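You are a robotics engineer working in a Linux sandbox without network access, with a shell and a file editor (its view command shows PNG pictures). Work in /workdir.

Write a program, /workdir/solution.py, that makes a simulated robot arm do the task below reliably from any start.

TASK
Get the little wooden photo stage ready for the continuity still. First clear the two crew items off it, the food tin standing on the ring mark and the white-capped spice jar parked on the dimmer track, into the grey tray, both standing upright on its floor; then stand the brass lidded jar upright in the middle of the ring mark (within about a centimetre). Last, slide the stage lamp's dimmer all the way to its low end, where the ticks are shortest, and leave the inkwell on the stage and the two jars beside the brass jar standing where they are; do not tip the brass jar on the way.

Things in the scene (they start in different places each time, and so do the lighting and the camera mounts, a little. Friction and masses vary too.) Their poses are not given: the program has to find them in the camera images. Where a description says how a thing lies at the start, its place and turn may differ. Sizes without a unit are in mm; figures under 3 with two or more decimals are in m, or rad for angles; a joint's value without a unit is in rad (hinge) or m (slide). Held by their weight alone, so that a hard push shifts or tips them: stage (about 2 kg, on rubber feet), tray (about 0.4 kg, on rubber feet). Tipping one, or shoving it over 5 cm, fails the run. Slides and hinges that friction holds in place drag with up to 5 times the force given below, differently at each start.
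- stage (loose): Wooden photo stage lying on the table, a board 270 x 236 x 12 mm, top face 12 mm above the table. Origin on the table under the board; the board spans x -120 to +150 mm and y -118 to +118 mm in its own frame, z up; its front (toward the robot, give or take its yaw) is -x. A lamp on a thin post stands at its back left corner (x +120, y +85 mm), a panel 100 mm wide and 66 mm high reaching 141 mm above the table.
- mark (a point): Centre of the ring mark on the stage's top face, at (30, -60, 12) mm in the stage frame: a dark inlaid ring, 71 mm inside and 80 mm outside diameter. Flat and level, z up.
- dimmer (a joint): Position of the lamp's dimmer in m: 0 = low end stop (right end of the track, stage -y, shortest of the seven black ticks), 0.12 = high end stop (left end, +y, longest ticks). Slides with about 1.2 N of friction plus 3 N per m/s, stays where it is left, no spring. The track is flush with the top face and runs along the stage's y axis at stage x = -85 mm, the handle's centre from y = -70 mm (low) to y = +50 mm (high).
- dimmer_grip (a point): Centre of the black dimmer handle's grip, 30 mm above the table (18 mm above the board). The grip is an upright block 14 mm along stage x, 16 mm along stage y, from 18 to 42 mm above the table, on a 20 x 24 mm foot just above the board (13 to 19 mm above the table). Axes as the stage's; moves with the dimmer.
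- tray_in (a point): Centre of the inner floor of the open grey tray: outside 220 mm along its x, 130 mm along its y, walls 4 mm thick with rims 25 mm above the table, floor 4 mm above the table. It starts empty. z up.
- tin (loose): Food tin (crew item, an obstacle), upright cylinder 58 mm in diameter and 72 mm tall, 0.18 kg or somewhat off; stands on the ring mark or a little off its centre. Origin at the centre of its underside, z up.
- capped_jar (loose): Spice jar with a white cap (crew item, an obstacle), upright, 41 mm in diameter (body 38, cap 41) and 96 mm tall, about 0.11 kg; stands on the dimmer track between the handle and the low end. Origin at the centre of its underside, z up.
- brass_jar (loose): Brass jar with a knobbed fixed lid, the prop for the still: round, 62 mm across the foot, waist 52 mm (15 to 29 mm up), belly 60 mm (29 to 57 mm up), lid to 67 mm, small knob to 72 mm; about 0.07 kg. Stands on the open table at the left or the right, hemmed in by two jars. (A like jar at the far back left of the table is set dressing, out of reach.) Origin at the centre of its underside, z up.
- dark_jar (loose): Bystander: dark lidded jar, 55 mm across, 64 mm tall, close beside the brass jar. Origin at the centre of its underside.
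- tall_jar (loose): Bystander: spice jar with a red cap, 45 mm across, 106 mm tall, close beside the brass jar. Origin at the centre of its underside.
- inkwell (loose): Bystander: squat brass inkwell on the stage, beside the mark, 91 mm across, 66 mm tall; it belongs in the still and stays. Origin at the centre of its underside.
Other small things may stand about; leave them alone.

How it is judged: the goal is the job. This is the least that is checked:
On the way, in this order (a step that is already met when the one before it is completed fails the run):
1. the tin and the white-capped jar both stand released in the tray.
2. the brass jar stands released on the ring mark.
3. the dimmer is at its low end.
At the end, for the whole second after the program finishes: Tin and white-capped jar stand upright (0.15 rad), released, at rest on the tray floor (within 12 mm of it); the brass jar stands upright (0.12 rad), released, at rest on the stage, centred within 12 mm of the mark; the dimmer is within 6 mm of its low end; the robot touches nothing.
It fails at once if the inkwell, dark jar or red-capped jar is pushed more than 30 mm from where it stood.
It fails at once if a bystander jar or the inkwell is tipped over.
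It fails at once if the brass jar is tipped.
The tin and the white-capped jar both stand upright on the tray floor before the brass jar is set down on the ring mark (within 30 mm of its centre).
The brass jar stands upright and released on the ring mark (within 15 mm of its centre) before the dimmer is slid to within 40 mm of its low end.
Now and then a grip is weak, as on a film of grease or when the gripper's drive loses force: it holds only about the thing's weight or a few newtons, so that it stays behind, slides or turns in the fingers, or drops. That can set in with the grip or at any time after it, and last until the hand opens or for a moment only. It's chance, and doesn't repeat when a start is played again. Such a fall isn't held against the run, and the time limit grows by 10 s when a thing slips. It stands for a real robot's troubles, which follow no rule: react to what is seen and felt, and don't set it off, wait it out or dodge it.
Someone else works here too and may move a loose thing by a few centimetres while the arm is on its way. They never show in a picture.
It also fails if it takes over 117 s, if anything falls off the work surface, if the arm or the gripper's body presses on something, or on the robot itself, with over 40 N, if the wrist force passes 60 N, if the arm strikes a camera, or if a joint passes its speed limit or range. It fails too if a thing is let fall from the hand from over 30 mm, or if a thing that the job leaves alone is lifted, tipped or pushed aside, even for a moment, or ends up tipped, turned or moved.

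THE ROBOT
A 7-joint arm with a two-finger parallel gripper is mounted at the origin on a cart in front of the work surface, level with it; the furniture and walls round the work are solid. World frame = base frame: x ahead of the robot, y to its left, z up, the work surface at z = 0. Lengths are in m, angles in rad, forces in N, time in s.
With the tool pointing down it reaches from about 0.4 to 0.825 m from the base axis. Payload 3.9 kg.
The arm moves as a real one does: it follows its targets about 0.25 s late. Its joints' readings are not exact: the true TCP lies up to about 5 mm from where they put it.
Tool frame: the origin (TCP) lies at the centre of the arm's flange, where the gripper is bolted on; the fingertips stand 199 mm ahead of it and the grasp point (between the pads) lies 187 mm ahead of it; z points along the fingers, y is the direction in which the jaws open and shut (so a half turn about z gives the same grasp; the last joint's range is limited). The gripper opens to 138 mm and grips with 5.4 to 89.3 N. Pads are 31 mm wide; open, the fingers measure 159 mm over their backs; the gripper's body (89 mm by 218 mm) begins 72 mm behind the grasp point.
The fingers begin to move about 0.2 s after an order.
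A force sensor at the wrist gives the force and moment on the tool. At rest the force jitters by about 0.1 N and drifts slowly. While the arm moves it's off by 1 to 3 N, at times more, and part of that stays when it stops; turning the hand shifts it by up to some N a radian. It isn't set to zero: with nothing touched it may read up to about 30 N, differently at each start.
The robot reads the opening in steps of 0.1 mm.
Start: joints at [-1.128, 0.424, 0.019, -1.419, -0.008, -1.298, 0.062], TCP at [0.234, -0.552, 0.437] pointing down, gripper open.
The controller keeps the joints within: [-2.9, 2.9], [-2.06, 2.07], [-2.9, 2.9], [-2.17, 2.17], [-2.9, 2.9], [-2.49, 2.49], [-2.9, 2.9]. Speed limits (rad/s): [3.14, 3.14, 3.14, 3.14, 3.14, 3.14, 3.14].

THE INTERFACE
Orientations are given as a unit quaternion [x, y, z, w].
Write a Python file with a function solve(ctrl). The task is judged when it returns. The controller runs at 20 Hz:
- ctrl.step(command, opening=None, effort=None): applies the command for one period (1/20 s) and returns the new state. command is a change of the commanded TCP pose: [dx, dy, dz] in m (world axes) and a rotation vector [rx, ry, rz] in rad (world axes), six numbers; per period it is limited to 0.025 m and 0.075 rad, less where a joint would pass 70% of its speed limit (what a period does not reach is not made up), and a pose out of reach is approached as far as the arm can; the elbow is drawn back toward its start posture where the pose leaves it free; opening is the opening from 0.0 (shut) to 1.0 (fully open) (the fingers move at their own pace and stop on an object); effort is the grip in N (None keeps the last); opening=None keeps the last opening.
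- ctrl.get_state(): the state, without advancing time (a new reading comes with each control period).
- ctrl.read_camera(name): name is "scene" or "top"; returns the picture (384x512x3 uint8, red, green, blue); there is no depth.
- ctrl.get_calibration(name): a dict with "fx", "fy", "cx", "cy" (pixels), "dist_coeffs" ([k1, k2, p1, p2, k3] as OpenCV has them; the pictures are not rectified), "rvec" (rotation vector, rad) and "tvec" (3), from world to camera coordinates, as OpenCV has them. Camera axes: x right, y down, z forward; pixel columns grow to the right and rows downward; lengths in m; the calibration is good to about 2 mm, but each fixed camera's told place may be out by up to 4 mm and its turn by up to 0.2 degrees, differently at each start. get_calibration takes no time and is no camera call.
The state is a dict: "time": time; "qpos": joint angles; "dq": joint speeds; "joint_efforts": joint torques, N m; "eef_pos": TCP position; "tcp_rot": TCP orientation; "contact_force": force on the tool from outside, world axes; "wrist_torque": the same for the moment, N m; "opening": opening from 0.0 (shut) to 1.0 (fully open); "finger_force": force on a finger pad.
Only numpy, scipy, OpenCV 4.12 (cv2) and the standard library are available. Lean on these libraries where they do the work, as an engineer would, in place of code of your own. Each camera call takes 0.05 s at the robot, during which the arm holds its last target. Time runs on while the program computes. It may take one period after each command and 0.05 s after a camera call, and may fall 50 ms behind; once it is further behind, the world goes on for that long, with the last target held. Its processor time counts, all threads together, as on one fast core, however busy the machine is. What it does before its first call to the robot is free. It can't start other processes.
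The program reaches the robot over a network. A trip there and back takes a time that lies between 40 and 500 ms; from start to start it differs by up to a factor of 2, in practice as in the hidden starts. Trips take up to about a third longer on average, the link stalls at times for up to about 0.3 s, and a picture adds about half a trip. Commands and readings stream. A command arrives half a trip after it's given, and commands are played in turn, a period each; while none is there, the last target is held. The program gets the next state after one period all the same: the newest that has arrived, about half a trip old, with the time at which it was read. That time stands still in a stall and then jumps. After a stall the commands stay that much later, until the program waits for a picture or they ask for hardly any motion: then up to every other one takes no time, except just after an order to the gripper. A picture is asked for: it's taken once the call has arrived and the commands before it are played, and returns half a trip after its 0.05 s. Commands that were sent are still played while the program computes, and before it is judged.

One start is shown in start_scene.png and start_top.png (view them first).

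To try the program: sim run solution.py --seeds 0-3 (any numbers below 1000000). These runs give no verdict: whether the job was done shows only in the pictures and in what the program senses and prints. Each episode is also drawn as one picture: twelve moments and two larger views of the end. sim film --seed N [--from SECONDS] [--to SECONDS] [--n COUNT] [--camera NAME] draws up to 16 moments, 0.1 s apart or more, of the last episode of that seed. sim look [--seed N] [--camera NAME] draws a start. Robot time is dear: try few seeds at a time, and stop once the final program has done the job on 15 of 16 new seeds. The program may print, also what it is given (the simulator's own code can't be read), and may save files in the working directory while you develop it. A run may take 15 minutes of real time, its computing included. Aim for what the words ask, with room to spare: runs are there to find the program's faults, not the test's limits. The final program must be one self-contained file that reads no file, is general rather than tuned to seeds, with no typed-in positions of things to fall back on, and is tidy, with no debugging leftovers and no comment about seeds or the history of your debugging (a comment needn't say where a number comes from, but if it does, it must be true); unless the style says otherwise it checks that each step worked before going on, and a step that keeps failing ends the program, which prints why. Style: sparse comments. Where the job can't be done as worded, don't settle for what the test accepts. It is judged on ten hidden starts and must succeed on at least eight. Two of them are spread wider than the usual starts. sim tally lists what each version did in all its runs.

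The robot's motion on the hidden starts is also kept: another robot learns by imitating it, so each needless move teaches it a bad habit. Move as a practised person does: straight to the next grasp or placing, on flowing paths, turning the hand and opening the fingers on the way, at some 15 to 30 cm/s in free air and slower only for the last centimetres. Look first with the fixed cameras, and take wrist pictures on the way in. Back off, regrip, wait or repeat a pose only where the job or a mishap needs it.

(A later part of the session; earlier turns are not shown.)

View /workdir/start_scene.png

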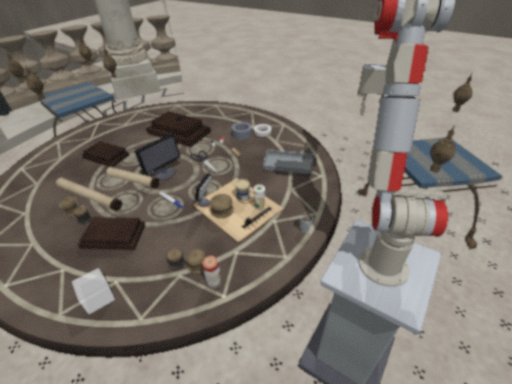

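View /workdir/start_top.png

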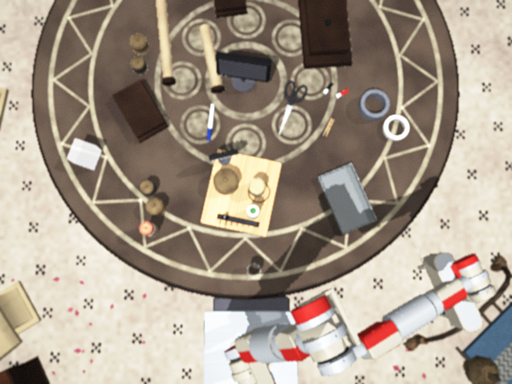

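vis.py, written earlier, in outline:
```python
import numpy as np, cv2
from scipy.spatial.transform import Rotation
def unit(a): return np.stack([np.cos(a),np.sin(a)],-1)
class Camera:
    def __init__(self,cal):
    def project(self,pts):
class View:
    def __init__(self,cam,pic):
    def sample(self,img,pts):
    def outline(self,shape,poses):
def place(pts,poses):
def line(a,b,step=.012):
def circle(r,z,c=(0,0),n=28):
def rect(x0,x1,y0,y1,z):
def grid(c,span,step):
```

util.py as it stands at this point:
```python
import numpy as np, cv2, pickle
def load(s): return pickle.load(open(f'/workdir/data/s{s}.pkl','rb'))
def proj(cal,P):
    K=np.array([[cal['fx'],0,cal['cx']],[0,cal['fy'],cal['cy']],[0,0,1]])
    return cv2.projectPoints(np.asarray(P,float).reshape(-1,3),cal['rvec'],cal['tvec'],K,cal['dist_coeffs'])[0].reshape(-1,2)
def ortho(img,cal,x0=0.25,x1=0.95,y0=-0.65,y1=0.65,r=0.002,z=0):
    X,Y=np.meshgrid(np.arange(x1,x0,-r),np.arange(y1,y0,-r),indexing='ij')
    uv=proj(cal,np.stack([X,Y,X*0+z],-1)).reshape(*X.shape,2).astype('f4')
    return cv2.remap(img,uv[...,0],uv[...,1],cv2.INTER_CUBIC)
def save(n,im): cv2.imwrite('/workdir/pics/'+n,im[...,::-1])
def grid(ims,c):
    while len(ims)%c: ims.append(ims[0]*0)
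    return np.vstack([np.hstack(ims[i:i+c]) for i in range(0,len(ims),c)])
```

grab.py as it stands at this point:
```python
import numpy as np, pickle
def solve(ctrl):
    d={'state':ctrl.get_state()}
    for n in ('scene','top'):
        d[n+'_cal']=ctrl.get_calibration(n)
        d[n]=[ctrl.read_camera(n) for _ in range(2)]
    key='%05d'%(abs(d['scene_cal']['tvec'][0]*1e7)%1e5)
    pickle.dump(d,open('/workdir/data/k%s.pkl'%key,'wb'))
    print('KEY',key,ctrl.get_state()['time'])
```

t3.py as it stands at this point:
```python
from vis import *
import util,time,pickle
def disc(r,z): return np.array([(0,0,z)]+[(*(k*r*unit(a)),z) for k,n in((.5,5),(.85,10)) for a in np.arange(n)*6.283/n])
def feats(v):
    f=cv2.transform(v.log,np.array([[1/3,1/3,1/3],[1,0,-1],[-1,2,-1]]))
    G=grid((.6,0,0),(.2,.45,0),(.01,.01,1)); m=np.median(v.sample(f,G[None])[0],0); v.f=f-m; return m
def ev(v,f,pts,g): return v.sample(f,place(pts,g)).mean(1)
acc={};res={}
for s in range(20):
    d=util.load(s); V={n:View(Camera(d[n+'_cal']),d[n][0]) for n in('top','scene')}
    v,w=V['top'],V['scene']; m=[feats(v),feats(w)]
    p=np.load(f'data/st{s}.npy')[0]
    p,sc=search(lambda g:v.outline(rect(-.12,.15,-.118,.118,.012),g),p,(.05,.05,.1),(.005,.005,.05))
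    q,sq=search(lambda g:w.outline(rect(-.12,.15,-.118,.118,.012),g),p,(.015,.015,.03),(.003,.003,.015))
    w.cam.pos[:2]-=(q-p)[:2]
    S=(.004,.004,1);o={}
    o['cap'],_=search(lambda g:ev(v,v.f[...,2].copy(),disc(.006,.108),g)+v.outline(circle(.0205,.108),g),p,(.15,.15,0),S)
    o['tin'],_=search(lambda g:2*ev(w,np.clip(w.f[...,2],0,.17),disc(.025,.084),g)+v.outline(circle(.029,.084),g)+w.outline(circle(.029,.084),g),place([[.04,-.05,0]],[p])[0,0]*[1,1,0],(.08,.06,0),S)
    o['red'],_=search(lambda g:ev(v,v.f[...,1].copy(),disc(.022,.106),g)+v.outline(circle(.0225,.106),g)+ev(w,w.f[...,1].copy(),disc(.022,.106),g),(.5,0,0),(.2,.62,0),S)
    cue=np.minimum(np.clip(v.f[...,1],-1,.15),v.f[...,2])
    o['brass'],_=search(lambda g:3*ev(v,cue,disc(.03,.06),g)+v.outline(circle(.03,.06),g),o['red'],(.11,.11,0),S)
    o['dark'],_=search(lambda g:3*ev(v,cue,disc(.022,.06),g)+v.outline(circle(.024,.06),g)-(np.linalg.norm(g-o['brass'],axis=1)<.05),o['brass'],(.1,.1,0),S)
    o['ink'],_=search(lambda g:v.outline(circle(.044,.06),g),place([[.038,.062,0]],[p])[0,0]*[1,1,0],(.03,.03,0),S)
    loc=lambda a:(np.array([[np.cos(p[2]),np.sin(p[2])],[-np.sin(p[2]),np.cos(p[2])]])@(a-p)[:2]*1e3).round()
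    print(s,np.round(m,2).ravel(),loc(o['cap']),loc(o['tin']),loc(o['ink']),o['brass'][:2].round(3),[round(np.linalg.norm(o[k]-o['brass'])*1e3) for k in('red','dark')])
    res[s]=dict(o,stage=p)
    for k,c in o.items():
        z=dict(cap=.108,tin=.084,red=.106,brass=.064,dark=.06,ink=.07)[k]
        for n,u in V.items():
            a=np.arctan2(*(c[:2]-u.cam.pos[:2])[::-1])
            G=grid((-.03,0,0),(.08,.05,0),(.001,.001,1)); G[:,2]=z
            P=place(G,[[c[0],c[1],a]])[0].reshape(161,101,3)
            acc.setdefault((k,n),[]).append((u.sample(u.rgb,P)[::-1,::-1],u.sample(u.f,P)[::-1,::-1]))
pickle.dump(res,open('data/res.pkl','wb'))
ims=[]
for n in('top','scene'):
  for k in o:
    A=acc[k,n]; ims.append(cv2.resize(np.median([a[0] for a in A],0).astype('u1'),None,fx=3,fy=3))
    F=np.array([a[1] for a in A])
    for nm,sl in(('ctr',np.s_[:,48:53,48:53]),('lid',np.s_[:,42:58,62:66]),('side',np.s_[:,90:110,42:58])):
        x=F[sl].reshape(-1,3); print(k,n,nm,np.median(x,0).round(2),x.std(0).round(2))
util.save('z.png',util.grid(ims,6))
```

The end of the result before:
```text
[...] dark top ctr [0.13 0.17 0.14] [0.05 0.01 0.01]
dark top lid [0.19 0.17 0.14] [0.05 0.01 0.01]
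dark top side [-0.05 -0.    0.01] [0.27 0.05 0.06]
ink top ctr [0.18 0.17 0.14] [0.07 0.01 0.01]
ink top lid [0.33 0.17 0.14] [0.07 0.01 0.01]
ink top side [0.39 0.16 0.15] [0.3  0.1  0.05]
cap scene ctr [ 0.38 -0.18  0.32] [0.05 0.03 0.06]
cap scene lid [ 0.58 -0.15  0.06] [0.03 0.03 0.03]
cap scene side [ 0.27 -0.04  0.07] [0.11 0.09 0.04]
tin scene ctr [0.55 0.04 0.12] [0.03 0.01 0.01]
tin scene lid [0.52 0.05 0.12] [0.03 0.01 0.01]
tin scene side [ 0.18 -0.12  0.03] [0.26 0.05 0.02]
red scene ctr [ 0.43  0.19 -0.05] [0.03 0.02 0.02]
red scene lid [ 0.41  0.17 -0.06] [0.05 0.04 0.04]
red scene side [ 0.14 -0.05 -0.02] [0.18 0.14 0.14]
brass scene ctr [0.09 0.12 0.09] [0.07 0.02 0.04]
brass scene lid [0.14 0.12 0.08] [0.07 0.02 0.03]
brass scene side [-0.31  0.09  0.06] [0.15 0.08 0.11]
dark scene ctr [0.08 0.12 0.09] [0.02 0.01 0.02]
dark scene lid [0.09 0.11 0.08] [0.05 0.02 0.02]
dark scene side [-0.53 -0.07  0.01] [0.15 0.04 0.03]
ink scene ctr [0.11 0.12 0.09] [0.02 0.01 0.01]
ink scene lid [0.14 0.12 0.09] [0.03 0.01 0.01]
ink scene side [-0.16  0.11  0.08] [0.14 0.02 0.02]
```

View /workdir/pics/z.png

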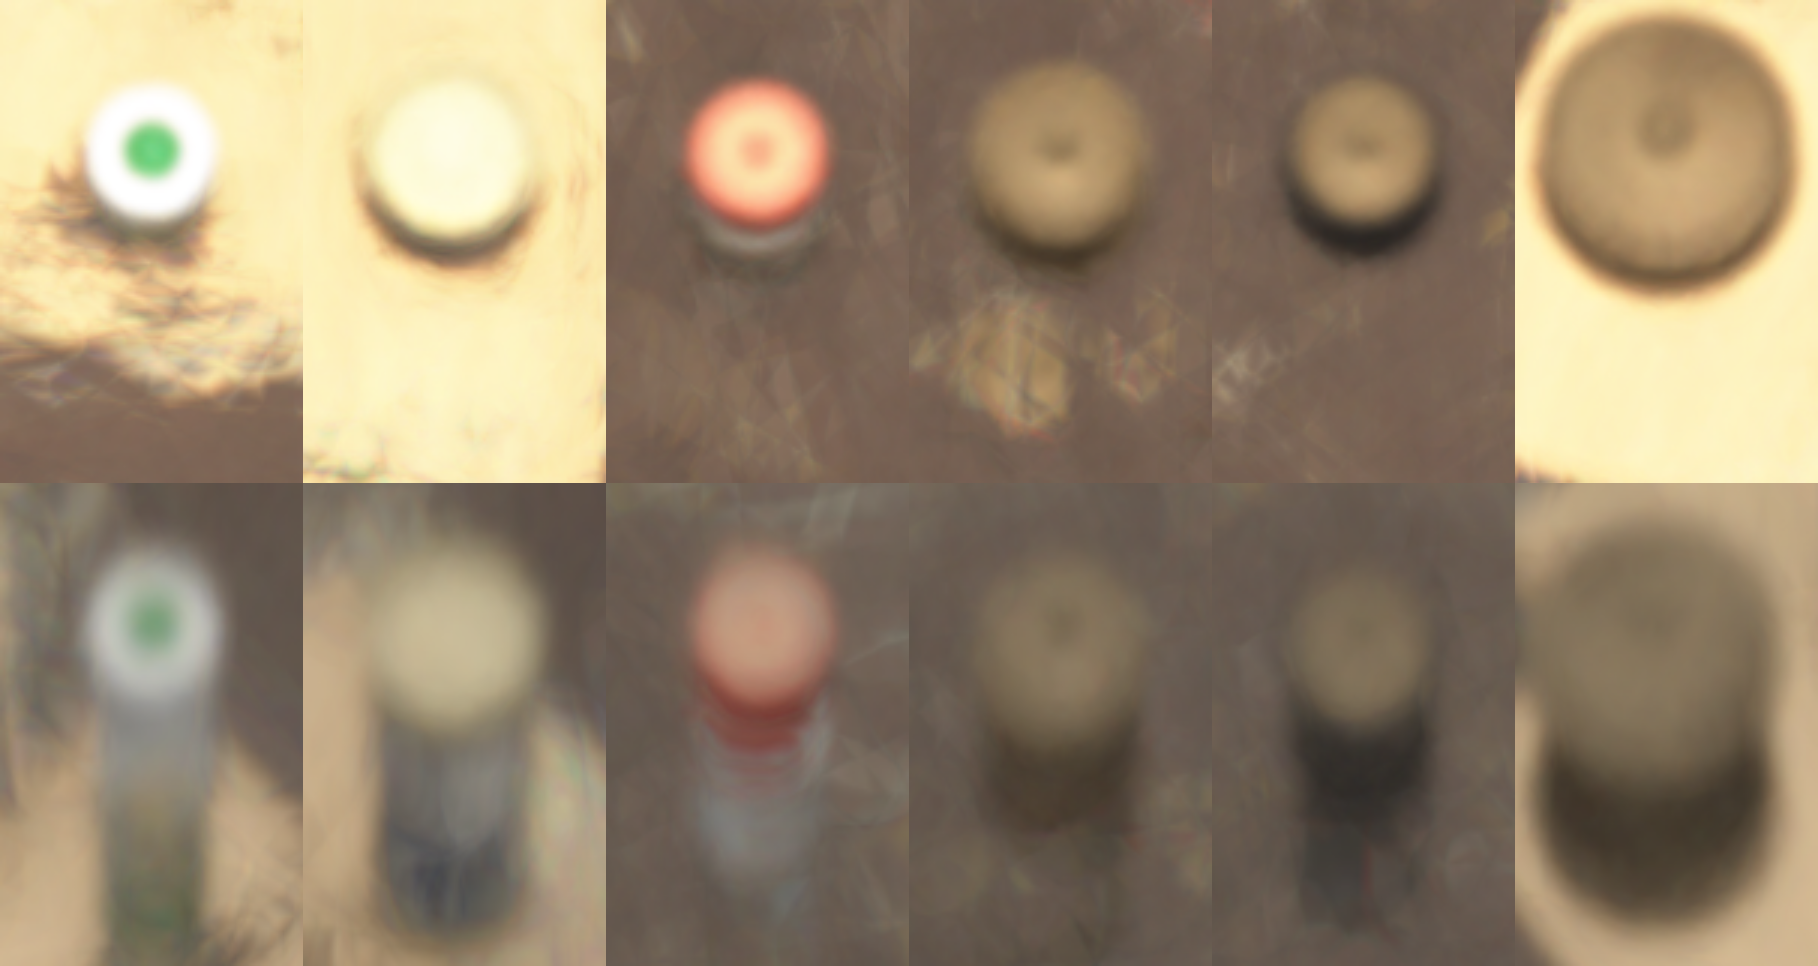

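```bash
cd /workdir; cat > t4.py <<'E'
from vis import *
import util,pickle
d=pickle.load(open('data/probe.pkl','rb'))
ims=[]
for s in d['shots']:
    st=s['state'];Rm=Rotation.from_quat(st['tcp_rot']).as_matrix()
    v=View(Camera(d['cal']['top']),s['top'])
    G=grid((0,0,0),(.07,.14,0),(.0005,.0005,1)); G[:,2]=.03
    im=v.sample(v.rgb,(G@Rm.T+st['eef_pos']).reshape(281,561,3))
    for y in(-.109,0,.109): cv2.line(im,(int(280+y*2000),0),(int(280+y*2000),280),(0,255,0))
    for x in(-.03,0,.03): cv2.line(im,(0,int(140+x*2000)),(560,int(140+x*2000)),(0,255,0))
    v=View(Camera(d['cal']['scene']),s['scene'])
    G=grid((.1,0,0),(.14,.14,0),(.001,.0005,1))[:,::-1]
    im2=v.sample(v.rgb,(G@Rm.T+st['eef_pos']).reshape(281,561,3))
    for z in(0,.03,.115,.199): cv2.line(im2,(0,int(40+z*1000)),(560,int(40+z*1000)),(0,255,0))
    ims+=[im,im2]
util.save('z.png',util.grid(ims,2))
E
python3 t4.py
```

View /workdir/pics/z.png

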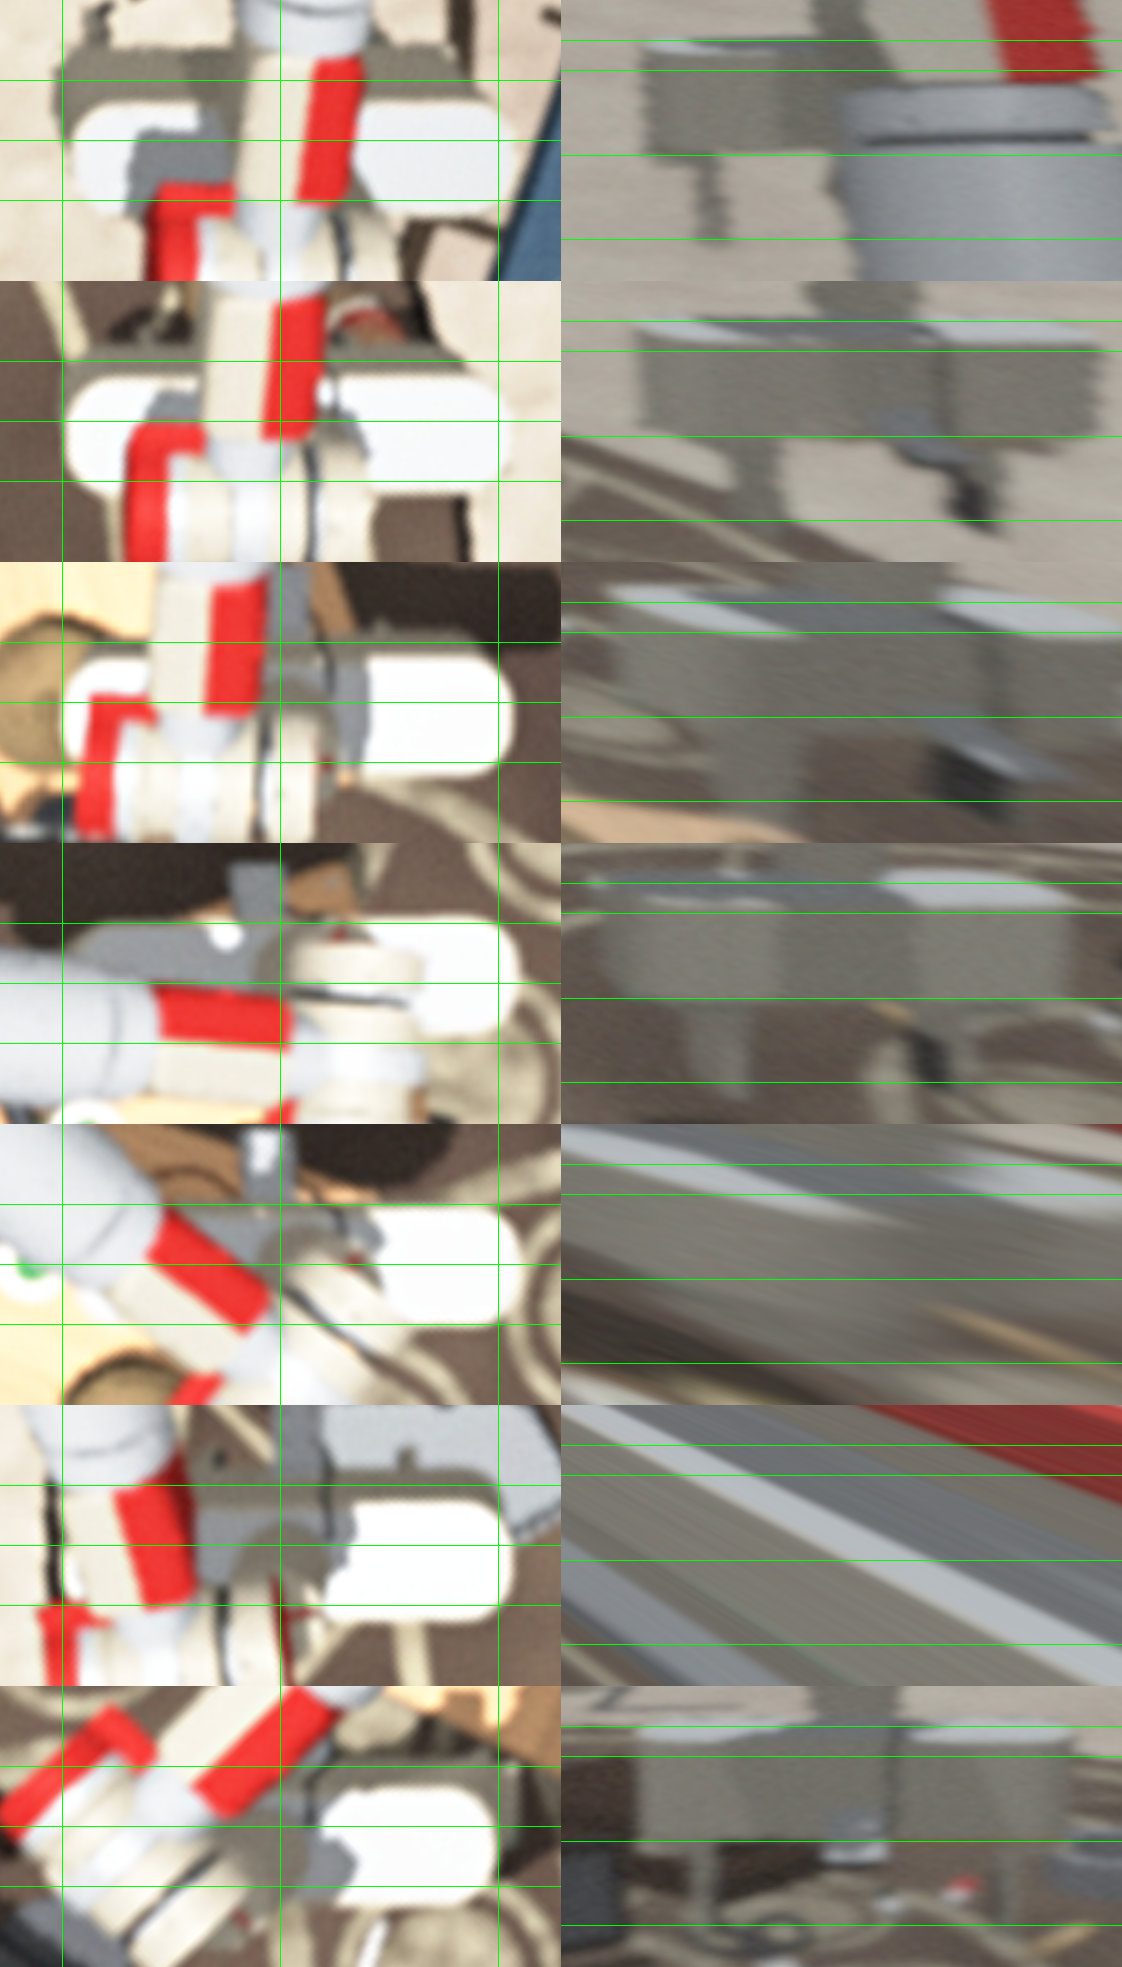

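```bash
cd /workdir; cat > solution.py <<'E'
"""Clear the photo stage, stand the brass jar on its mark and turn the dimmer down."""
from dataclasses import dataclass

import cv2
import numpy as np
from scipy.ndimage import gaussian_filter1d
from scipy.spatial.transform import Rotation

DT = 0.05
REACH = 0.187           # flange to grasp point
TIP = 0.012             # grasp point to fingertips
PALM = 0.072            # grasp point to gripper body
STROKE = 0.138
GRIP = 18.0
FAST, NEAR, SLOW = 0.27, 0.14, 0.05
ACCEL = 0.7
TURN_ARM = 0.2          # m of path that one rad of turning counts for
CARRY_HEIGHT = 0.11     # passes over small things that are not looked for
LOOK_GAP = 0.06         # fingertips above a thing while it is checked

BOARD_Z, TRAY_Z, RIM_Z = 0.012, 0.004, 0.025
MARK = (0.030, -0.060)
TRACK_X, DIMMER_LOW, DIMMER_HIGH = -0.085, -0.070, 0.050
LAMP = ((0.100, 0.120), (0.120, 0.085), (0.135, 0.050))
ZOOM = 2

# Mean and spread of (brightness, red - blue, greenness) in log units, relative to the table.
COLOURS = {
    "top": {
        "wood": ((0.65, 0.05, 0.20), (0.20, 0.20, 0.07)),
        "grey": ((0.20, -0.32, 0.00), (0.90, 0.09, 0.08)),
        "dot": ((0.25, -0.40, 0.90), (0.50, 0.30, 0.35)),
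        "white": ((0.70, -0.28, 0.04), (0.40, 0.09, 0.08)),
        "tin": ((0.68, -0.10, 0.14), (0.20, 0.14, 0.06)),
        "red": ((0.50, 0.25, -0.10), (0.30, 0.18, 0.25)),
        "brass": ((0.15, 0.17, 0.14), (0.30, 0.05, 0.05)),
    },
    "scene": {
        "wood": ((0.45, 0.15, 0.07), (0.25, 0.06, 0.06)),
        "grey": ((0.00, -0.24, 0.00), (0.70, 0.07, 0.06)),
        "dot": ((0.30, -0.18, 0.30), (0.40, 0.10, 0.10)),
        "white": ((0.45, -0.15, 0.05), (0.35, 0.07, 0.08)),
        "tin": ((0.42, 0.04, 0.12), (0.30, 0.045, 0.035)),
        "label": ((0.05, -0.14, 0.03), (0.45, 0.09, 0.06)),
        "red": ((0.30, 0.20, -0.08), (0.40, 0.09, 0.08)),
        "brass": ((0.00, 0.11, 0.085), (0.25, 0.045, 0.04)),
        "brass side": ((-0.35, 0.10, 0.07), (0.22, 0.05, 0.045)),
        "black": ((-0.55, -0.07, 0.01), (0.25, 0.09, 0.07)),
    },
}


class Failure(Exception):
    pass


# ---------------------------------------------------------------- geometry

def unit(angle):
    return np.stack([np.cos(angle), np.sin(angle)], -1)


def bearing(v):
    return np.arctan2(v[..., 1], v[..., 0])


def to_world(pose, xy):
    c, s = unit(pose[2])
    return np.asarray(xy) @ np.array([[c, s], [-s, c]]) + pose[:2]


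def to_local(pose, xy):
    c, s = unit(pose[2])
    return (np.asarray(xy) - pose[:2]) @ np.array([[c, -s], [s, c]])


def box_distance(xy, half):
    return np.linalg.norm(np.maximum(np.abs(xy) - half, 0), axis=-1)


def at_height(xy, z):
    xy = np.reshape(xy, (-1, 2))
    return np.c_[xy, np.broadcast_to(z, len(xy))]


def place(points, poses):
    """Model points (n, 3) at each of the poses (m, x y yaw z), as (m, n, 3)."""
    px, py, pz = np.asarray(points, np.float32).T
    x, y, yaw, z = np.asarray(poses, np.float32).T[..., None]
    c, s = np.cos(yaw), np.sin(yaw)
    return cv2.merge([x + c * px - s * py, y + s * px + c * py, z + pz])


def segments(points):
    return np.stack([points[:-1], points[1:]], 1)


def line(a, b, step=0.012):
    return segments(np.linspace(a, b, int(np.linalg.norm(np.subtract(b, a)) / step) + 2))


def arc(radius, z, start=0.0, stop=2 * np.pi, centre=(0, 0)):
    angles = np.linspace(start, stop, int((stop - start) * 4.5) + 1)
    return segments(at_height(centre + radius * unit(angles), z))


def rectangle(x0, x1, y0, y1, z):
    corners = at_height([(x0, y0), (x1, y0), (x1, y1), (x0, y1)], z)
    return np.concatenate([line(corners[i - 1], corners[i]) for i in range(4)])


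def lattice(*axes):
    return np.stack(np.meshgrid(*axes, indexing="ij"), -1).reshape(-1, len(axes))


def search(score, centre, span, step, rounds=3):
    """Coarse-to-fine grid search over x, y and yaw."""
    span, step = np.array(span, float), np.array(step, float)
    for _ in range(rounds):
        counts = np.round(span / step)
        poses = lattice(*(c + d * np.arange(-n, n + 1) for c, n, d in zip(centre, counts, step)))
        values = score(at_height(poses[:, :2], poses[:, 2]) @ np.eye(3, 4))
        centre, span, step = poses[values.argmax()], step * (span > 0), step / 3
    return centre, values.max()


BOARD_EDGES = np.concatenate([rectangle(-0.120, 0.150, -0.118, 0.118, BOARD_Z),
                              rectangle(-0.0925, -0.0775, -0.084, 0.064, BOARD_Z)])
BOARD_FACE = at_height(lattice(np.linspace(-0.108, 0.138, 6), np.linspace(-0.106, 0.106, 5)), BOARD_Z)
TRAY_EDGES = rectangle(-0.110, 0.110, -0.065, 0.065, RIM_Z)
TRAY_FACE = at_height(lattice(np.linspace(-0.1, 0.1, 6), np.linspace(-0.055, 0.055, 4)), RIM_Z)
TRAY_MARGIN = rectangle(-0.125, 0.125, -0.080, 0.080, RIM_Z)[::3, 0]
_HAND_END = np.concatenate([line((0.029, 0.050, 0), (0.029, 0.084, 0), 0.006),
                            arc(0.025, 0, 0, np.pi / 2, (0.004, 0.084)),
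                            arc(0.025, 0, np.pi / 2, np.pi, (-0.004, 0.084)),
                            line((-0.029, 0.050, 0), (-0.029, 0.084, 0), 0.006)])
HAND_ENDS = [_HAND_END * (1, side, 1) - (0, 0, 0.008) for side in (1, -1)]


# ---------------------------------------------------------------- vision

class Camera:
    def __init__(self, ctrl, name):
        self.ctrl, self.name = ctrl, name
        cal = ctrl.get_calibration(name)
        raw = np.array([[cal["fx"], 0, cal["cx"]], [0, cal["fy"], cal["cy"]], [0, 0, 1]])
        self.matrix = np.array([[ZOOM, 0, (ZOOM - 1) / 2], [0, ZOOM, (ZOOM - 1) / 2], [0, 0, 1]]) @ raw
        self.maps = cv2.initUndistortRectifyMap(raw, np.asarray(cal["dist_coeffs"], float), None, self.matrix,
                                                (512 * ZOOM, 384 * ZOOM), cv2.CV_16SC2)
        self.rot = cv2.Rodrigues(np.asarray(cal["rvec"], float))[0]
        self.pos = -self.rot.T @ np.ravel(cal["tvec"])
        self.table_colour = None

    def project(self, points):
        points = np.asarray(points, np.float32)
        matrix = self.matrix @ np.c_[self.rot, -self.rot @ self.pos]
        return cv2.perspectiveTransform(points.reshape(1, -1, 3), matrix).reshape(points.shape[:-1] + (2,))

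    def look(self):
        return View(self, self.ctrl.read_camera(self.name))


def sample(image, pixels):
    rows = 30000
    return np.concatenate([cv2.remap(image, pixels[i:i + rows], None, cv2.INTER_LINEAR)
                           for i in range(0, len(pixels), rows)])


class View:
    """One picture, scoring how well model outlines and colours fit it at given poses."""

    def __init__(self, camera, picture):
        self.camera, self.name, self.likeness = camera, camera.name, {}
        image = cv2.remap(picture, *camera.maps, cv2.INTER_CUBIC).astype(np.float32)
        image = cv2.log(cv2.GaussianBlur(image, (0, 0), 1.2) + 20)
        gx, gy = (cv2.Sobel(image, cv2.CV_32F, *d, scale=1 / 8) for d in ((1, 0), (0, 1)))
        xx, yy, xy = (cv2.transform(a, np.ones((1, 3))) for a in (gx * gx, gy * gy, gx * gy))
        gain = cv2.pow(xx + yy + 0.02 ** 2, -0.75)
        self.edges = cv2.merge([(xx - yy) * gain, 2 * xy * gain])
        self.colour = cv2.transform(image, np.array([[1 / 3, 1 / 3, 1 / 3], [1, 0, -1], [-1, 2, -1]]))
        if camera.table_colour is None:
            table = at_height(lattice(np.arange(0.4, 0.8, 0.01), np.arange(-0.45, 0.45, 0.01)), 0)
            camera.table_colour = np.median(sample(self.colour, camera.project(table[None]))[0], 0)

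    def outline(self, shape, poses):
        ends = self.camera.project(place(shape.reshape(-1, 3), poses))
        a, b = ends[:, 0::2], ends[:, 1::2]
        tx, ty = cv2.split(b - a)
        along, across = cv2.split(sample(self.edges, (a + b) / 2))
        return ((along * (ty * ty - tx * tx) - 2 * across * tx * ty) / (tx * tx + ty * ty + 1e-9)).mean(1)

    def fill(self, colour, points, poses):
        if colour not in self.likeness:
            mean, spread = np.array(COLOURS[self.name][colour])
            z = cv2.transform(self.colour, np.c_[np.diag(1 / spread), -(mean + self.camera.table_colour) / spread])
            self.likeness[colour] = cv2.exp(cv2.transform(z * z, np.full((1, 3), -0.5)))
        return sample(self.likeness[colour], self.camera.project(place(points, poses))).mean(1)


@dataclass(eq=False)
class Thing:
    """An upright round thing."""
    name: str
    radius: float
    height: float
    lid_radius: float
    lid_z: float
    lid_colour: str
    side_colour: str = None
    dot: bool = False
    grip_z: float = 0.0
    xy: np.ndarray = None

    def fit(self, view, poses):
        """Poses give x, y and the floor height; the model is turned to face the camera."""
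        poses = poses.copy()
        poses[:, 2] = bearing(poses[:, :2] - view.camera.pos[:2])
        r, z = self.lid_radius, self.lid_z
        edges = [arc(r, z)]
        parts = [(self.lid_colour, arc(0.78 * r, z)[::3, 0])]
        if self.dot:
            parts.append(("dot", arc(0.004, z)[::7, 0]))
        else:
            parts.append((self.lid_colour, arc(0.35 * r, z)[::7, 0]))
        if view.name == "scene":
            edges += [line((0, y, 0.004), (0, y, z - 0.004), 0.008) for y in (-self.radius, self.radius)]
            if self.side_colour:
                wall = [arc(self.radius, h * z, 2.4, 3.9)[::2].mean(1) for h in (0.25, 0.5, 0.72)]
                parts.append((self.side_colour, np.concatenate(wall)))
        colour = np.mean([view.fill(c, points, poses) for c, points in parts], 0)
        return 2 * view.outline(np.concatenate(edges), poses) + 0.7 * colour


class World:
    """Where things are, in the top camera's frame; offset leads from there to the arm's frame."""

    def __init__(self, ctrl):
        self.top, self.scene = Camera(ctrl, "top"), Camera(ctrl, "scene")
        self.jar = Thing("white-capped jar", 0.0195, 0.096, 0.0205, 0.096, "white", dot=True, grip_z=0.062)
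        self.tin = Thing("tin", 0.029, 0.072, 0.028, 0.072, "tin", "label", grip_z=0.052)
        self.brass = Thing("brass jar", 0.030, 0.072, 0.029, 0.061, "brass", "brass side", grip_z=0.043)
        self.dark = Thing("dark jar", 0.0275, 0.064, 0.023, 0.058, "brass", "black")
        self.red = Thing("red-capped jar", 0.0225, 0.106, 0.0225, 0.106, "red")
        self.inkwell = Thing("inkwell", 0.0455, 0.066, 0.043, 0.040, "brass")
        self.things = [self.jar, self.tin, self.brass, self.dark, self.red, self.inkwell]
        self.stage = self.tray = self.dimmer = None
        self.offset = np.zeros(2)
        self.scene_bias = {}

    def floor(self, xy):
        on_stage = box_distance(to_local(self.stage, xy) - (0.015, 0), (0.135, 0.118)) == 0
        in_tray = box_distance(to_local(self.tray, xy), (0.106, 0.061)) == 0
        return on_stage * BOARD_Z + in_tray * TRAY_Z

    def top_of(self, thing):
        return self.floor(thing.xy) + thing.height

    def obstacles(self, skip=None):
        """Rows of x, y, radius and height."""
        rows = [(*t.xy, t.radius, self.top_of(t)) for t in self.things if t is not skip and t.xy is not None]
        rows += [(*xy, 0.025, 0.141) for xy in to_world(self.stage, LAMP)]
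        if skip != "dimmer":
            rows.append((*to_world(self.stage, (TRACK_X, self.dimmer)), 0.012, 0.042))
        return np.array(rows)

    def find(self, thing, views, centre, span, step=0.004):
        others = [t for t in self.things if t is not thing and t.xy is not None]

        def score(poses):
            poses[:, 3] = self.floor(poses[:, :2])
            value = np.mean([thing.fit(view, poses) for view in views], 0)
            for other in others:
                value -= np.linalg.norm(poses[:, :2] - other.xy, axis=1) < 0.8 * (thing.radius + other.radius)
            return value

        pose, value = search(score, (*centre, 0), (*np.broadcast_to(span, 2), 0), (step, step, 1))
        return pose[:2], value

    def find_dimmer(self, view):
        ys = np.arange(DIMMER_LOW - 0.004, DIMMER_HIGH + 0.004, 0.001)
        xy = to_world(self.stage, np.c_[np.full(len(ys), TRACK_X), ys])
        poses = np.c_[xy, np.full(len(ys), self.stage[2]), np.zeros(len(ys))]
        handle = lattice((-0.005, 0.005), (-0.006, 0, 0.006), (0.026, 0.034, 0.042))
        value = view.fill("black", handle, poses) - view.fill("wood", handle, poses)
        return ys[gaussian_filter1d(value, 3).argmax()]

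    def survey(self):
        top, scene = self.top.look(), self.scene.look()
        both = (top, scene)
        pose, _ = search(lambda p: top.fill("wood", BOARD_FACE, p) + scene.fill("wood", BOARD_FACE, p),
                         (0.6, 0, 0), (0.25, 0.4, 0.8), (0.02, 0.02, 0.2), rounds=2)
        self.stage, value = search(lambda p: top.outline(BOARD_EDGES, p), pose,
                                   (0.025, 0.025, 0.25), (0.005, 0.005, 0.04))
        require(value, 0.2, "stage")
        pose, _ = search(lambda p: top.fill("grey", TRAY_FACE, p) - top.fill("grey", TRAY_MARGIN, p),
                         (0.58, 0, 0), (0.26, 0.62, 1.5), (0.02, 0.02, 0.3), rounds=1)
        self.tray, value = self.find_tray([top], pose)
        require(value, 0.6, "tray")

        seen, _ = search(lambda p: scene.outline(BOARD_EDGES, p), self.stage,
                         (0.021, 0.021, 0.03), (0.003, 0.003, 0.015))
        self.scene.pos[:2] += (self.stage - seen)[:2]

        def locate(thing, centre, span, step=0.005):
            xy, _ = self.find(thing, both, centre, span, step)
            thing.xy, value = self.find(thing, [top], xy, 0.006, 0.003)
            require(value, 0.5, thing.name)
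            self.scene_bias[thing] = self.find(thing, [scene], thing.xy, 0.006, 0.003)[0] - thing.xy

        middle = to_world(self.stage, (0.015, 0))
        locate(self.jar, middle, 0.16)
        locate(self.inkwell, middle, 0.12, 0.008)
        locate(self.tin, middle, 0.16)
        locate(self.red, (0.55, 0), (0.28, 0.66), 0.008)
        locate(self.brass, self.red.xy, 0.12)
        locate(self.dark, self.brass.xy, 0.12)
        self.dimmer = self.find_dimmer(scene)
        self.scene_bias["stage"] = self.find_stage(scene)[0] - self.stage

    def find_tray(self, views, pose):
        def score(p):
            return np.mean([v.fill("grey", TRAY_FACE, p) - v.fill("grey", TRAY_MARGIN, p)
                            + v.outline(TRAY_EDGES, p) for v in views], 0)
        return search(score, pose, (0.056, 0.056, 0.3), (0.007, 0.007, 0.075))

    def find_stage(self, view):
        return search(lambda p: view.outline(BOARD_EDGES, p), self.stage, (0.05, 0.05, 0.12), (0.005, 0.005, 0.04))

    def track(self, thing, view):
        """Follow a thing that has been moved; returns how far it went."""
        bias = self.scene_bias[thing]
        xy, value = self.find(thing, [view], thing.xy + bias, 0.064)
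        _, stayed = self.find(thing, [view], thing.xy + bias, 0.003, 0.003)
        print("  track", thing.name, np.round((xy - bias - thing.xy) * 1e3, 1), round(value, 2), round(stayed, 2))
        if value < 0.45 or value < stayed + 0.08:
            return 0.0
        moved, thing.xy = np.linalg.norm(xy - bias - thing.xy), xy - bias
        return moved

    def sight_hand(self, view, state):
        """Update the offset from where the gripper's body appears."""
        x_axis = Rotation.from_quat(state["tcp_rot"]).apply((1, 0, 0))
        tcp = state["eef_pos"]
        lift = np.array([0, 0, 0, tcp[2]])
        fits = [search(lambda p: view.outline(end, p + lift), (*tcp[:2], bearing(x_axis)),
                       (0.018, 0.018, 0), (0.002, 0.002, 1)) for end in HAND_ENDS]
        pose, value = max(fits, key=lambda fit: fit[1])
        print("  hand", [(np.round((tcp[:2] - p[:2]) * 1e3, 1), round(float(v), 2)) for p, v in fits])
        if value > 0.25:
            self.offset = tcp[:2] - pose[:2]


def require(value, least, name):
    print("  found", name, round(float(value), 2))
    if value < least:
        raise Failure(f"cannot find the {name} in the pictures")


# ---------------------------------------------------------------- motion

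def orientation(yaw, tilt):
    return Rotation.from_euler("ZYX", (yaw, tilt, np.pi))


class Arm:
    """Moves the grasp point; a pose is x, y, z, yaw and tilt about the jaw axis."""

    def __init__(self, ctrl):
        self.ctrl = ctrl
        self.state = ctrl.get_state()
        self.opening, self.effort = 1.0, GRIP
        self.pose = np.zeros(5)
        self.pose[3] = bearing(Rotation.from_quat(self.state["tcp_rot"]).apply((1, 0, 0)))
        self.sync()

    @property
    def gap(self):
        return self.state["opening"] * STROKE

    @property
    def force(self):
        return np.asarray(self.state["contact_force"])

    @property
    def position(self):
        return self.state["eef_pos"] + Rotation.from_quat(self.state["tcp_rot"]).apply((0, 0, REACH))

    @property
    def at_rest(self):
        return np.abs(self.state["dq"]).max() < 0.02

    def sync(self):
        """Take the measured pose for the commanded one, which removes the arm's sag."""
        self.tcp, self.rot = np.array(self.state["eef_pos"]), Rotation.from_quat(self.state["tcp_rot"])
        self.pose = np.r_[self.position, self.pose[3:]]

    def send(self, pose):
        rot = orientation(*pose[3:])
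        tcp = pose[:3] - rot.apply((0, 0, REACH))
        command = np.r_[tcp - self.tcp, (rot * self.rot.inv()).as_rotvec()]
        self.state = self.ctrl.step(command, self.opening, self.effort)
        self.pose, self.tcp, self.rot = np.array(pose), tcp, rot

    def fingers(self, gap):
        self.opening = float(np.clip(gap / STROKE, 0, 1))

    def wait(self, done, limit):
        for _ in range(round(limit / DT)):
            if done():
                return True
            self.send(self.pose)
        return done()

    def move(self, *legs, stop=None):
        """Flow through legs of (pose, speed) with rounded corners; False if stop() ended it early."""
        scale = np.array([1, 1, 1, TURN_ARM, TURN_ARM])
        corners = np.array([self.pose] + [pose for pose, _ in legs]) * scale
        lengths = np.r_[0, np.cumsum(np.linalg.norm(np.diff(corners, axis=0), axis=1) + 1e-6)]
        s = np.linspace(0, lengths[-1], int(lengths[-1] / 0.001) + 3)
        ds = s[1]
        path = np.stack([np.interp(s, lengths, column) for column in corners.T], 1)
        pad = 70
        path = gaussian_filter1d(np.pad(path, ((pad, pad), (0, 0)), "reflect", reflect_type="odd"), 16, axis=0)[pad:-pad]
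        speed = np.array([v for _, v in legs])[np.clip(np.searchsorted(lengths, s) - 1, 0, len(legs) - 1)]
        bend = np.linalg.norm(np.gradient(np.gradient(path, ds, axis=0), ds, axis=0), axis=1)
        energy = np.minimum(speed ** 2, 1.6 * ACCEL / (bend + 1e-6))
        energy[[0, -1]] = 0
        ramp = 2 * ACCEL * s
        energy = np.minimum(np.minimum.accumulate(energy - ramp) + ramp,
                            np.minimum.accumulate((energy + ramp)[::-1])[::-1] - ramp)
        speed = np.sqrt(np.maximum(energy, 0))
        times = np.r_[0, np.cumsum(2 * ds / (speed[1:] + speed[:-1]))]
        for t in np.arange(DT, times[-1] + DT, DT):
            self.send(np.array([np.interp(t, times, column) for column in path.T]) / scale)
            if stop and stop():
                return False
        return True


# ---------------------------------------------------------------- the job

class Job:
    def __init__(self, ctrl):
        self.ctrl = ctrl
        self.world = World(ctrl)
        self.arm = Arm(ctrl)

    def pose(self, xy, z, yaw, tilt=0.0):
        return np.r_[xy + self.world.offset, z, yaw, tilt]

    def sight_hand(self):
        view = self.world.top.look()
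        self.arm.state = self.ctrl.get_state()
        if self.arm.at_rest:
            self.world.sight_hand(view, self.arm.state)
        return view

    def clearance(self, xy, z, yaw, gap, skip):
        obstacles = self.world.obstacles(skip)
        local = to_local(np.r_[xy, yaw], obstacles[:, :2])
        parts = (((0.016, gap / 2 + 0.012), z - TIP), ((0.032, 0.109), z + PALM), ((0.062, 0.025), z + PALM))
        return min(np.maximum(box_distance(local, half) - obstacles[:, 2], 2 * (bottom - obstacles[:, 3])).min()
                   for half, bottom in parts)

    def choose_yaw(self, xy, z, gap, skip, options=None):
        """The turn of the hand that keeps clear of the neighbours with little turning."""
        now = self.arm.pose[3]
        options = now + np.arange(-18, 19) * np.pi / 36 if options is None else options
        options = [yaw for yaw in np.concatenate([options, np.add(options, np.pi), np.subtract(options, np.pi)])
                   if abs(yaw - bearing(xy)) < 2.4]
        return max(options, key=lambda yaw: min(self.clearance(xy, z, yaw, gap, skip), 0.03) - 0.004 * abs(yaw - now))

    def route(self, goal, hang, skip=None):
        """Legs up, across and down to the goal; hang is how far the load reaches below the grasp point."""
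        start = self.arm.pose
        way = np.linspace(start[:2], goal[:2], 40) - self.world.offset
        obstacles = self.world.obstacles(skip)
        distance = np.linalg.norm(way[:, None] - obstacles[:, :2], axis=2).min(0) - obstacles[:, 2]
        far = np.linalg.norm(goal[:2] - start[:2]) > 0.2
        z = max([goal[2], hang + (CARRY_HEIGHT if far else 0.06)]
                + list(obstacles[distance < 0.075, 3] + hang + 0.03)
                + list(obstacles[distance < 0.14, 3] - PALM + 0.03))
        legs = [(np.r_[start[:2], z, start[3:]], FAST)] if start[2] < z else []
        return legs + [(np.r_[goal[:2], z, goal[3:]], FAST), (goal, FAST)]

    def lookout(self, thing, yaw, gap):
        """A pose over the thing from which the hand leaves it in the scene camera's sight."""
        top = self.world.top_of(thing)
        ray = thing.xy - self.world.scene.pos[:2]
        run = np.linalg.norm(ray) / (self.world.scene.pos[2] - top)
        facing = abs(np.sin(yaw - bearing(ray)))
        back = max(0, facing * (gap / 2 + 0.012) + thing.radius / 2 - LOOK_GAP * run,
                   facing * 0.109 + thing.radius - (LOOK_GAP + TIP + PALM) * run)
        return self.pose(thing.xy + back * unit(bearing(ray)), top + LOOK_GAP + TIP, yaw)

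    def pick(self, thing):
        arm, world = self.arm, self.world
        gap = 2 * thing.radius + 0.036
        z = world.floor(thing.xy) + thing.grip_z
        yaw = self.choose_yaw(thing.xy, z, gap, thing)
        arm.fingers(gap)
        arm.move(*self.route(self.lookout(thing, yaw, gap), TIP))
        view = world.scene.look()
        self.sight_hand()
        if world.track(thing, view):
            yaw = self.choose_yaw(thing.xy, z, gap, thing)
        arm.sync()
        print("  clearance", round(self.clearance(thing.xy, z, yaw, gap, thing), 3), "yaw", round(yaw, 2))
        rest = arm.force
        above = world.top_of(thing) + TIP + 0.025
        if not arm.move((self.pose(thing.xy, above, yaw), NEAR), (self.pose(thing.xy, z, yaw), NEAR),
                        stop=lambda: arm.force[2] - rest[2] > 7):
            raise Failure("blocked")
        arm.wait(lambda: arm.position[2] < z + 0.03, 0.5)
        self.grip()
        self.sight_hand()
        print("  gripped", thing.name, round(arm.gap, 4), round(arm.state["finger_force"], 1))
        if abs(arm.gap - 2 * thing.radius) > 0.006:
            raise Failure("missed")

    def grip(self):
        arm = self.arm
        arm.fingers(0)
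        arm.wait(lambda: arm.state["finger_force"] > 0.6 * GRIP or arm.gap < 0.003, 1.5)

    def put(self, thing, xy):
        arm, world = self.arm, self.world
        gap = 2 * thing.radius + 0.024
        z = world.floor(xy) + thing.grip_z
        yaw = self.choose_yaw(xy, z, gap, thing)
        lost = lambda: arm.gap < 2 * thing.radius - 0.008
        if not arm.move(*self.route(self.pose(xy, z + 0.05, yaw), thing.grip_z, thing), stop=lost):
            raise Failure("dropped")
        world.scene.look()
        self.sight_hand()
        rest = arm.force
        touch = lambda: arm.force[2] - rest[2] > 3
        arm.move((self.pose(xy, z + 0.015, yaw), NEAR), (self.pose(xy, z + 0.002, yaw), SLOW),
                 (self.pose(xy, z - 0.005, yaw), 0.01), stop=touch)
        arm.wait(lambda: False, 0.4)
        print("  put", thing.name, np.round(arm.force - rest, 1), round(arm.position[2] - z, 4), round(arm.pose[2] - z, 4))
        arm.fingers(gap)
        arm.wait(lambda: arm.gap > 2 * thing.radius + 0.008, 1.5)
        thing.xy = np.array(xy)

    def dim(self):
        arm, world = self.arm, self.world
        z, gap = 0.035, 0.05
        at = lambda y: to_world(world.stage, (TRACK_X, y))
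        yaw = self.choose_yaw(at(world.dimmer), z, gap, "dimmer", [world.stage[2]])
        arm.move(*self.route(self.pose(at(world.dimmer), 0.11, yaw), TIP))
        arm.fingers(gap)
        arm.send(arm.pose)
        view = world.scene.look()
        self.sight_hand()
        xy, value = world.find(world.brass, [view], world.brass.xy, 0.03)
        print("  brass off", np.round((xy - world.brass.xy) * 1e3, 1), value)
        arm.move((self.pose(at(world.dimmer), z, yaw), NEAR))
        self.grip()
        print("  gripped dimmer", round(arm.gap, 4))
        rest = arm.force
        low = -unit(world.stage[2] + np.pi / 2)
        arm.move((self.pose(at(DIMMER_LOW + 0.02), z, yaw), NEAR), (self.pose(at(DIMMER_LOW + 0.004), z, yaw), SLOW),
                 (self.pose(at(DIMMER_LOW - 0.004), z, yaw), 0.01))
        arm.wait(lambda: False, 0.5)
        print("  dimmer force", (rest - arm.force)[:2] @ low)
        arm.fingers(gap)
        arm.wait(lambda: arm.gap > 0.03, 1.5)
        arm.move((arm.pose + (0, 0, 0.1, 0, 0), FAST))
        print("  dimmer", world.find_dimmer(world.scene.look()))

    def run(self):
        world = self.world
        world.survey()
        slots = sorted(to_world(world.tray, [(-0.047, 0), (0.047, 0)]), key=lambda xy: -np.linalg.norm(xy - world.tin.xy))
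        for thing, xy in ((world.jar, slots[0]), (world.tin, slots[1]), (world.brass, to_world(world.stage, MARK))):
            self.pick(thing)
            self.put(thing, xy)
        self.dim()


def solve(ctrl):
    try:
        Job(ctrl).run()
    except Failure as why:
        print("Stopped:", why)
E
cat > shim.py <<'E'

import pickle as _pk, builtins as _b
_solve = solve
class _Rec:
    def __init__(s,c): s.c=c; s.log=[]; s.pics=[]; s.cal={n:c.get_calibration(n) for n in('top','scene')}
    def get_state(s): return s.c.get_state()
    def get_calibration(s,n): return s.cal[n]
    def step(s,cmd,opening=None,effort=None):
        r=s.c.step(cmd,opening,effort); s.log.append((np.array(cmd),opening,effort,r)); return r
    def read_camera(s,n):
        p=s.c.read_camera(n); s.pics.append((n,p,s.c.get_state(),len(s.log))); return p
def solve(ctrl):
    global print
    r=_Rec(ctrl)
    print=lambda *a: _b.print('%.1f'%ctrl.get_state()['time'],*a)
    key='%05d'%(abs(r.cal['scene']['tvec'][0]*1e7)%1e5); _b.print('KEY',key)
    try: _solve(r)
    finally: _pk.dump(dict(log=r.log,pics=r.pics,cal=r.cal),open('/workdir/data/k%s.pkl'%key,'wb'))
E
cat > go.sh <<'E'
#!/bin/bash
cd /workdir; cat solution.py shim.py > dev.py; sim run dev.py --seeds $1 > run.log; cat run.log >> all.log; cat run.log
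python3 - <<'P'
import re,os
for s,k in re.findall(r'seed (\d+):.*?KEY (\d+)',open('/workdir/run.log').read(),re.S):
    os.rename(f'/workdir/data/k{k}.pkl',f'/workdir/data/r{s}.pkl')
P
E
chmod +x go.sh
cat > off.py <<'E'
import solution as S, util, numpy as np, time, cv2, sys
class C:
    def __init__(s,d): s.d=d
    def get_calibration(s,n): return s.d[n+'_cal']
    def read_camera(s,n): return s.d[n][0]
if __name__=='__main__':
  import pickle; res=pickle.load(open('data/res.pkl','rb')); cv2.setNumThreads(1)
  for s in range(20):
    out=[]; S.print=lambda *a: out.append(a[-1])
    w=S.World(C(util.load(s))); t=time.time(); w.survey(); r=res[s]
    print(s,round(time.time()-t,2),out,[round(np.linalg.norm(t.xy-r[k][:2])*1e3) for t,k in zip(w.things,'cap tin brass dark red ink'.split())],w.tray.round(2),round(w.dimmer,3),[(w.scene_bias[t]*1e3).round().tolist() for t in w.things[:3]])
E
python3 off.py
```

```text
0 0.34 [0.39, 1.24, 1.16, 1.25, 1.06, 1.2, 1.14, 1.36] [1, 1, 2, 1, 0, 1] [0.48 0.3  0.33] -0.016 [[2.0, -1.0], [-0.0, 0.0], [-0.0, 10.0]]
1 0.28 [0.42, 1.21, 1.22, 1.3, 0.96, 1.24, 1.21, 1.31] [1, 6, 1, 1, 1, 1] [ 0.54  0.44 -0.14] -0.032 [[2.0, -4.0], [-3.0, -3.0], [-1.0, 1.0]]
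2 0.28 [0.39, 1.3, 1.27, 1.16, 1.16, 1.3, 1.32, 1.4] [1, 1, 1, 0, 1, 1] [ 0.49  0.38 -0.72] 0.031 [[2.0, -4.0], [0.0, 1.0], [-2.0, 10.0]]
3 0.28 [0.4, 1.14, 1.15, 1.42, 0.95, 1.16, 1.07, 1.32] [0, 3, 0, 0, 1, 1] [ 0.49  0.39 -0.54] 0.043 [[0.0, -4.0], [2.0, 0.0], [-1.0, -1.0]]
4 0.28 [0.42, 1.22, 1.17, 1.4, 1.0, 1.35, 1.13, 1.36] [0, 3, 1, 0, 1, 1] [ 0.46  0.28 -0.52] 0.027 [[0.0, -2.0], [3.0, 1.0], [-3.0, 5.0]]
5 0.31 [0.41, 1.24, 1.19, 1.25, 0.96, 1.23, 1.08, 1.39] [1, 2, 1, 0, 1, 8] [ 0.51 -0.48 -0.73] 0.035 [[2.0, -5.0], [1.0, -1.0], [-4.0, 3.0]]
6 0.28 [0.39, 1.24, 1.08, 1.14, 0.97, 1.24, 1.14, 1.38] [1, 3, 2, 1, 1, 11] [ 0.54 -0.29 -0.27] -0.049 [[1.0, -3.0], [3.0, 1.0], [-5.0, 4.0]]
7 0.28 [0.41, 1.12, 1.3, 1.37, 1.0, 1.22, 1.11, 1.37] [0, 1, 1, 1, 1, 1] [0.6  0.35 0.51] -0.042 [[2.0, -2.0], [-1.0, 3.0], [-5.0, 5.0]]
8 0.28 [0.4, 1.19, 1.1, 1.28, 0.9, 1.25, 1.1, 1.41] [1, 9, 1, 1, 1, 0] [ 0.55 -0.35 -0.18] 0.034 [[3.0, -5.0], [6.0, 6.0], [-1.0, 5.0]]
9 0.28 [0.42, 1.25, 1.17, 1.11, 0.89, 1.13, 1.17, 1.38] [0, 3, 1, 1, 2, 11] [ 0.53 -0.33  0.67] -0.017 [[0.0, -3.0], [1.0, -2.0], [-5.0, -3.0]]
10 0.28 [0.36, 1.2, 1.16, 1.26, 0.95, 1.22, 0.99, 1.3] [0, 3, 1, 1, 1, 2] [0.59 0.3  0.54] -0.019 [[0.0, -3.0], [2.0, -4.0], [-10.0, 4.0]]
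11 0.28 [0.42, 1.3, 1.22, 1.23, 0.94, 1.22, 1.18, 1.34] [1, 1, 0, 1, 2, 1] [ 0.53 -0.36 -0.58] -0.059 [[0.0, -8.0], [-2.0, -3.0], [-9.0, -5.0]]
12 0.28 [0.34, 1.08, 1.19, 1.28, 1.0, 1.19, 1.09, 1.23] [0, 1, 2, 1, 2, 1] [ 0.56  0.38 -0.62] -0.014 [[-1.0, 1.0], [-1.0, 0.0], [-0.0, -1.0]]
13 0.28 [0.33, 1.18, 1.16, 1.19, 0.99, 1.06, 1.19, 1.25] [1, 2, 1, 1, 2, 1] [ 0.57  0.32 -0.8 ] -0.033 [[1.0, -5.0], [-1.0, -1.0], [-1.0, 7.0]]
14 0.28 [0.39, 1.29, 1.25, 1.23, 1.22, 1.11, 1.19, 1.35] [1, 1, 1, 1, 4, 1] [ 0.56 -0.36  0.35] -0.027 [[2.0, -4.0], [4.0, -3.0], [3.0, 7.0]]
15 0.27 [0.39, 1.2, 1.21, 1.15, 1.02, 1.25, 1.03, 1.3] [1, 5, 1, 1, 1, 7] [ 0.47 -0.34 -0.24] 0.032 [[1.0, -3.0], [2.0, 0.0], [1.0, 1.0]]
16 0.31 [0.42, 1.09, 1.22, 1.18, 1.04, 1.1, 1.11, 1.32] [0, 2, 1, 1, 1, 9] [0.48 0.45 0.56] 0.018 [[1.0, -2.0], [-2.0, -1.0], [-10.0, 7.0]]
17 0.27 [0.37, 1.15, 1.26, 0.96, 0.81, 1.24, 1.06, 1.17] [1, 2, 0, 1, 1, 10] [ 0.52 -0.3   0.18] 0.031 [[1.0, -4.0], [2.0, 1.0], [-3.0, 2.0]]
18 0.28 [0.36, 1.04, 1.24, 1.3, 1.0, 1.18, 1.09, 1.35] [0, 2, 1, 1, 0, 1] [ 0.63 -0.27  0.13] 0.042 [[0.0, -1.0], [-1.0, 1.0], [-0.0, 1.0]]
19 0.28 [0.39, 1.18, 1.23, 1.23, 1.06, 1.27, 1.01, 1.17] [0, 4, 2, 0, 1, 2] [ 0.49 -0.32  0.06] -0.016 [[2.0, -3.0], [3.0, -0.0], [-4.0, 6.0]]
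```

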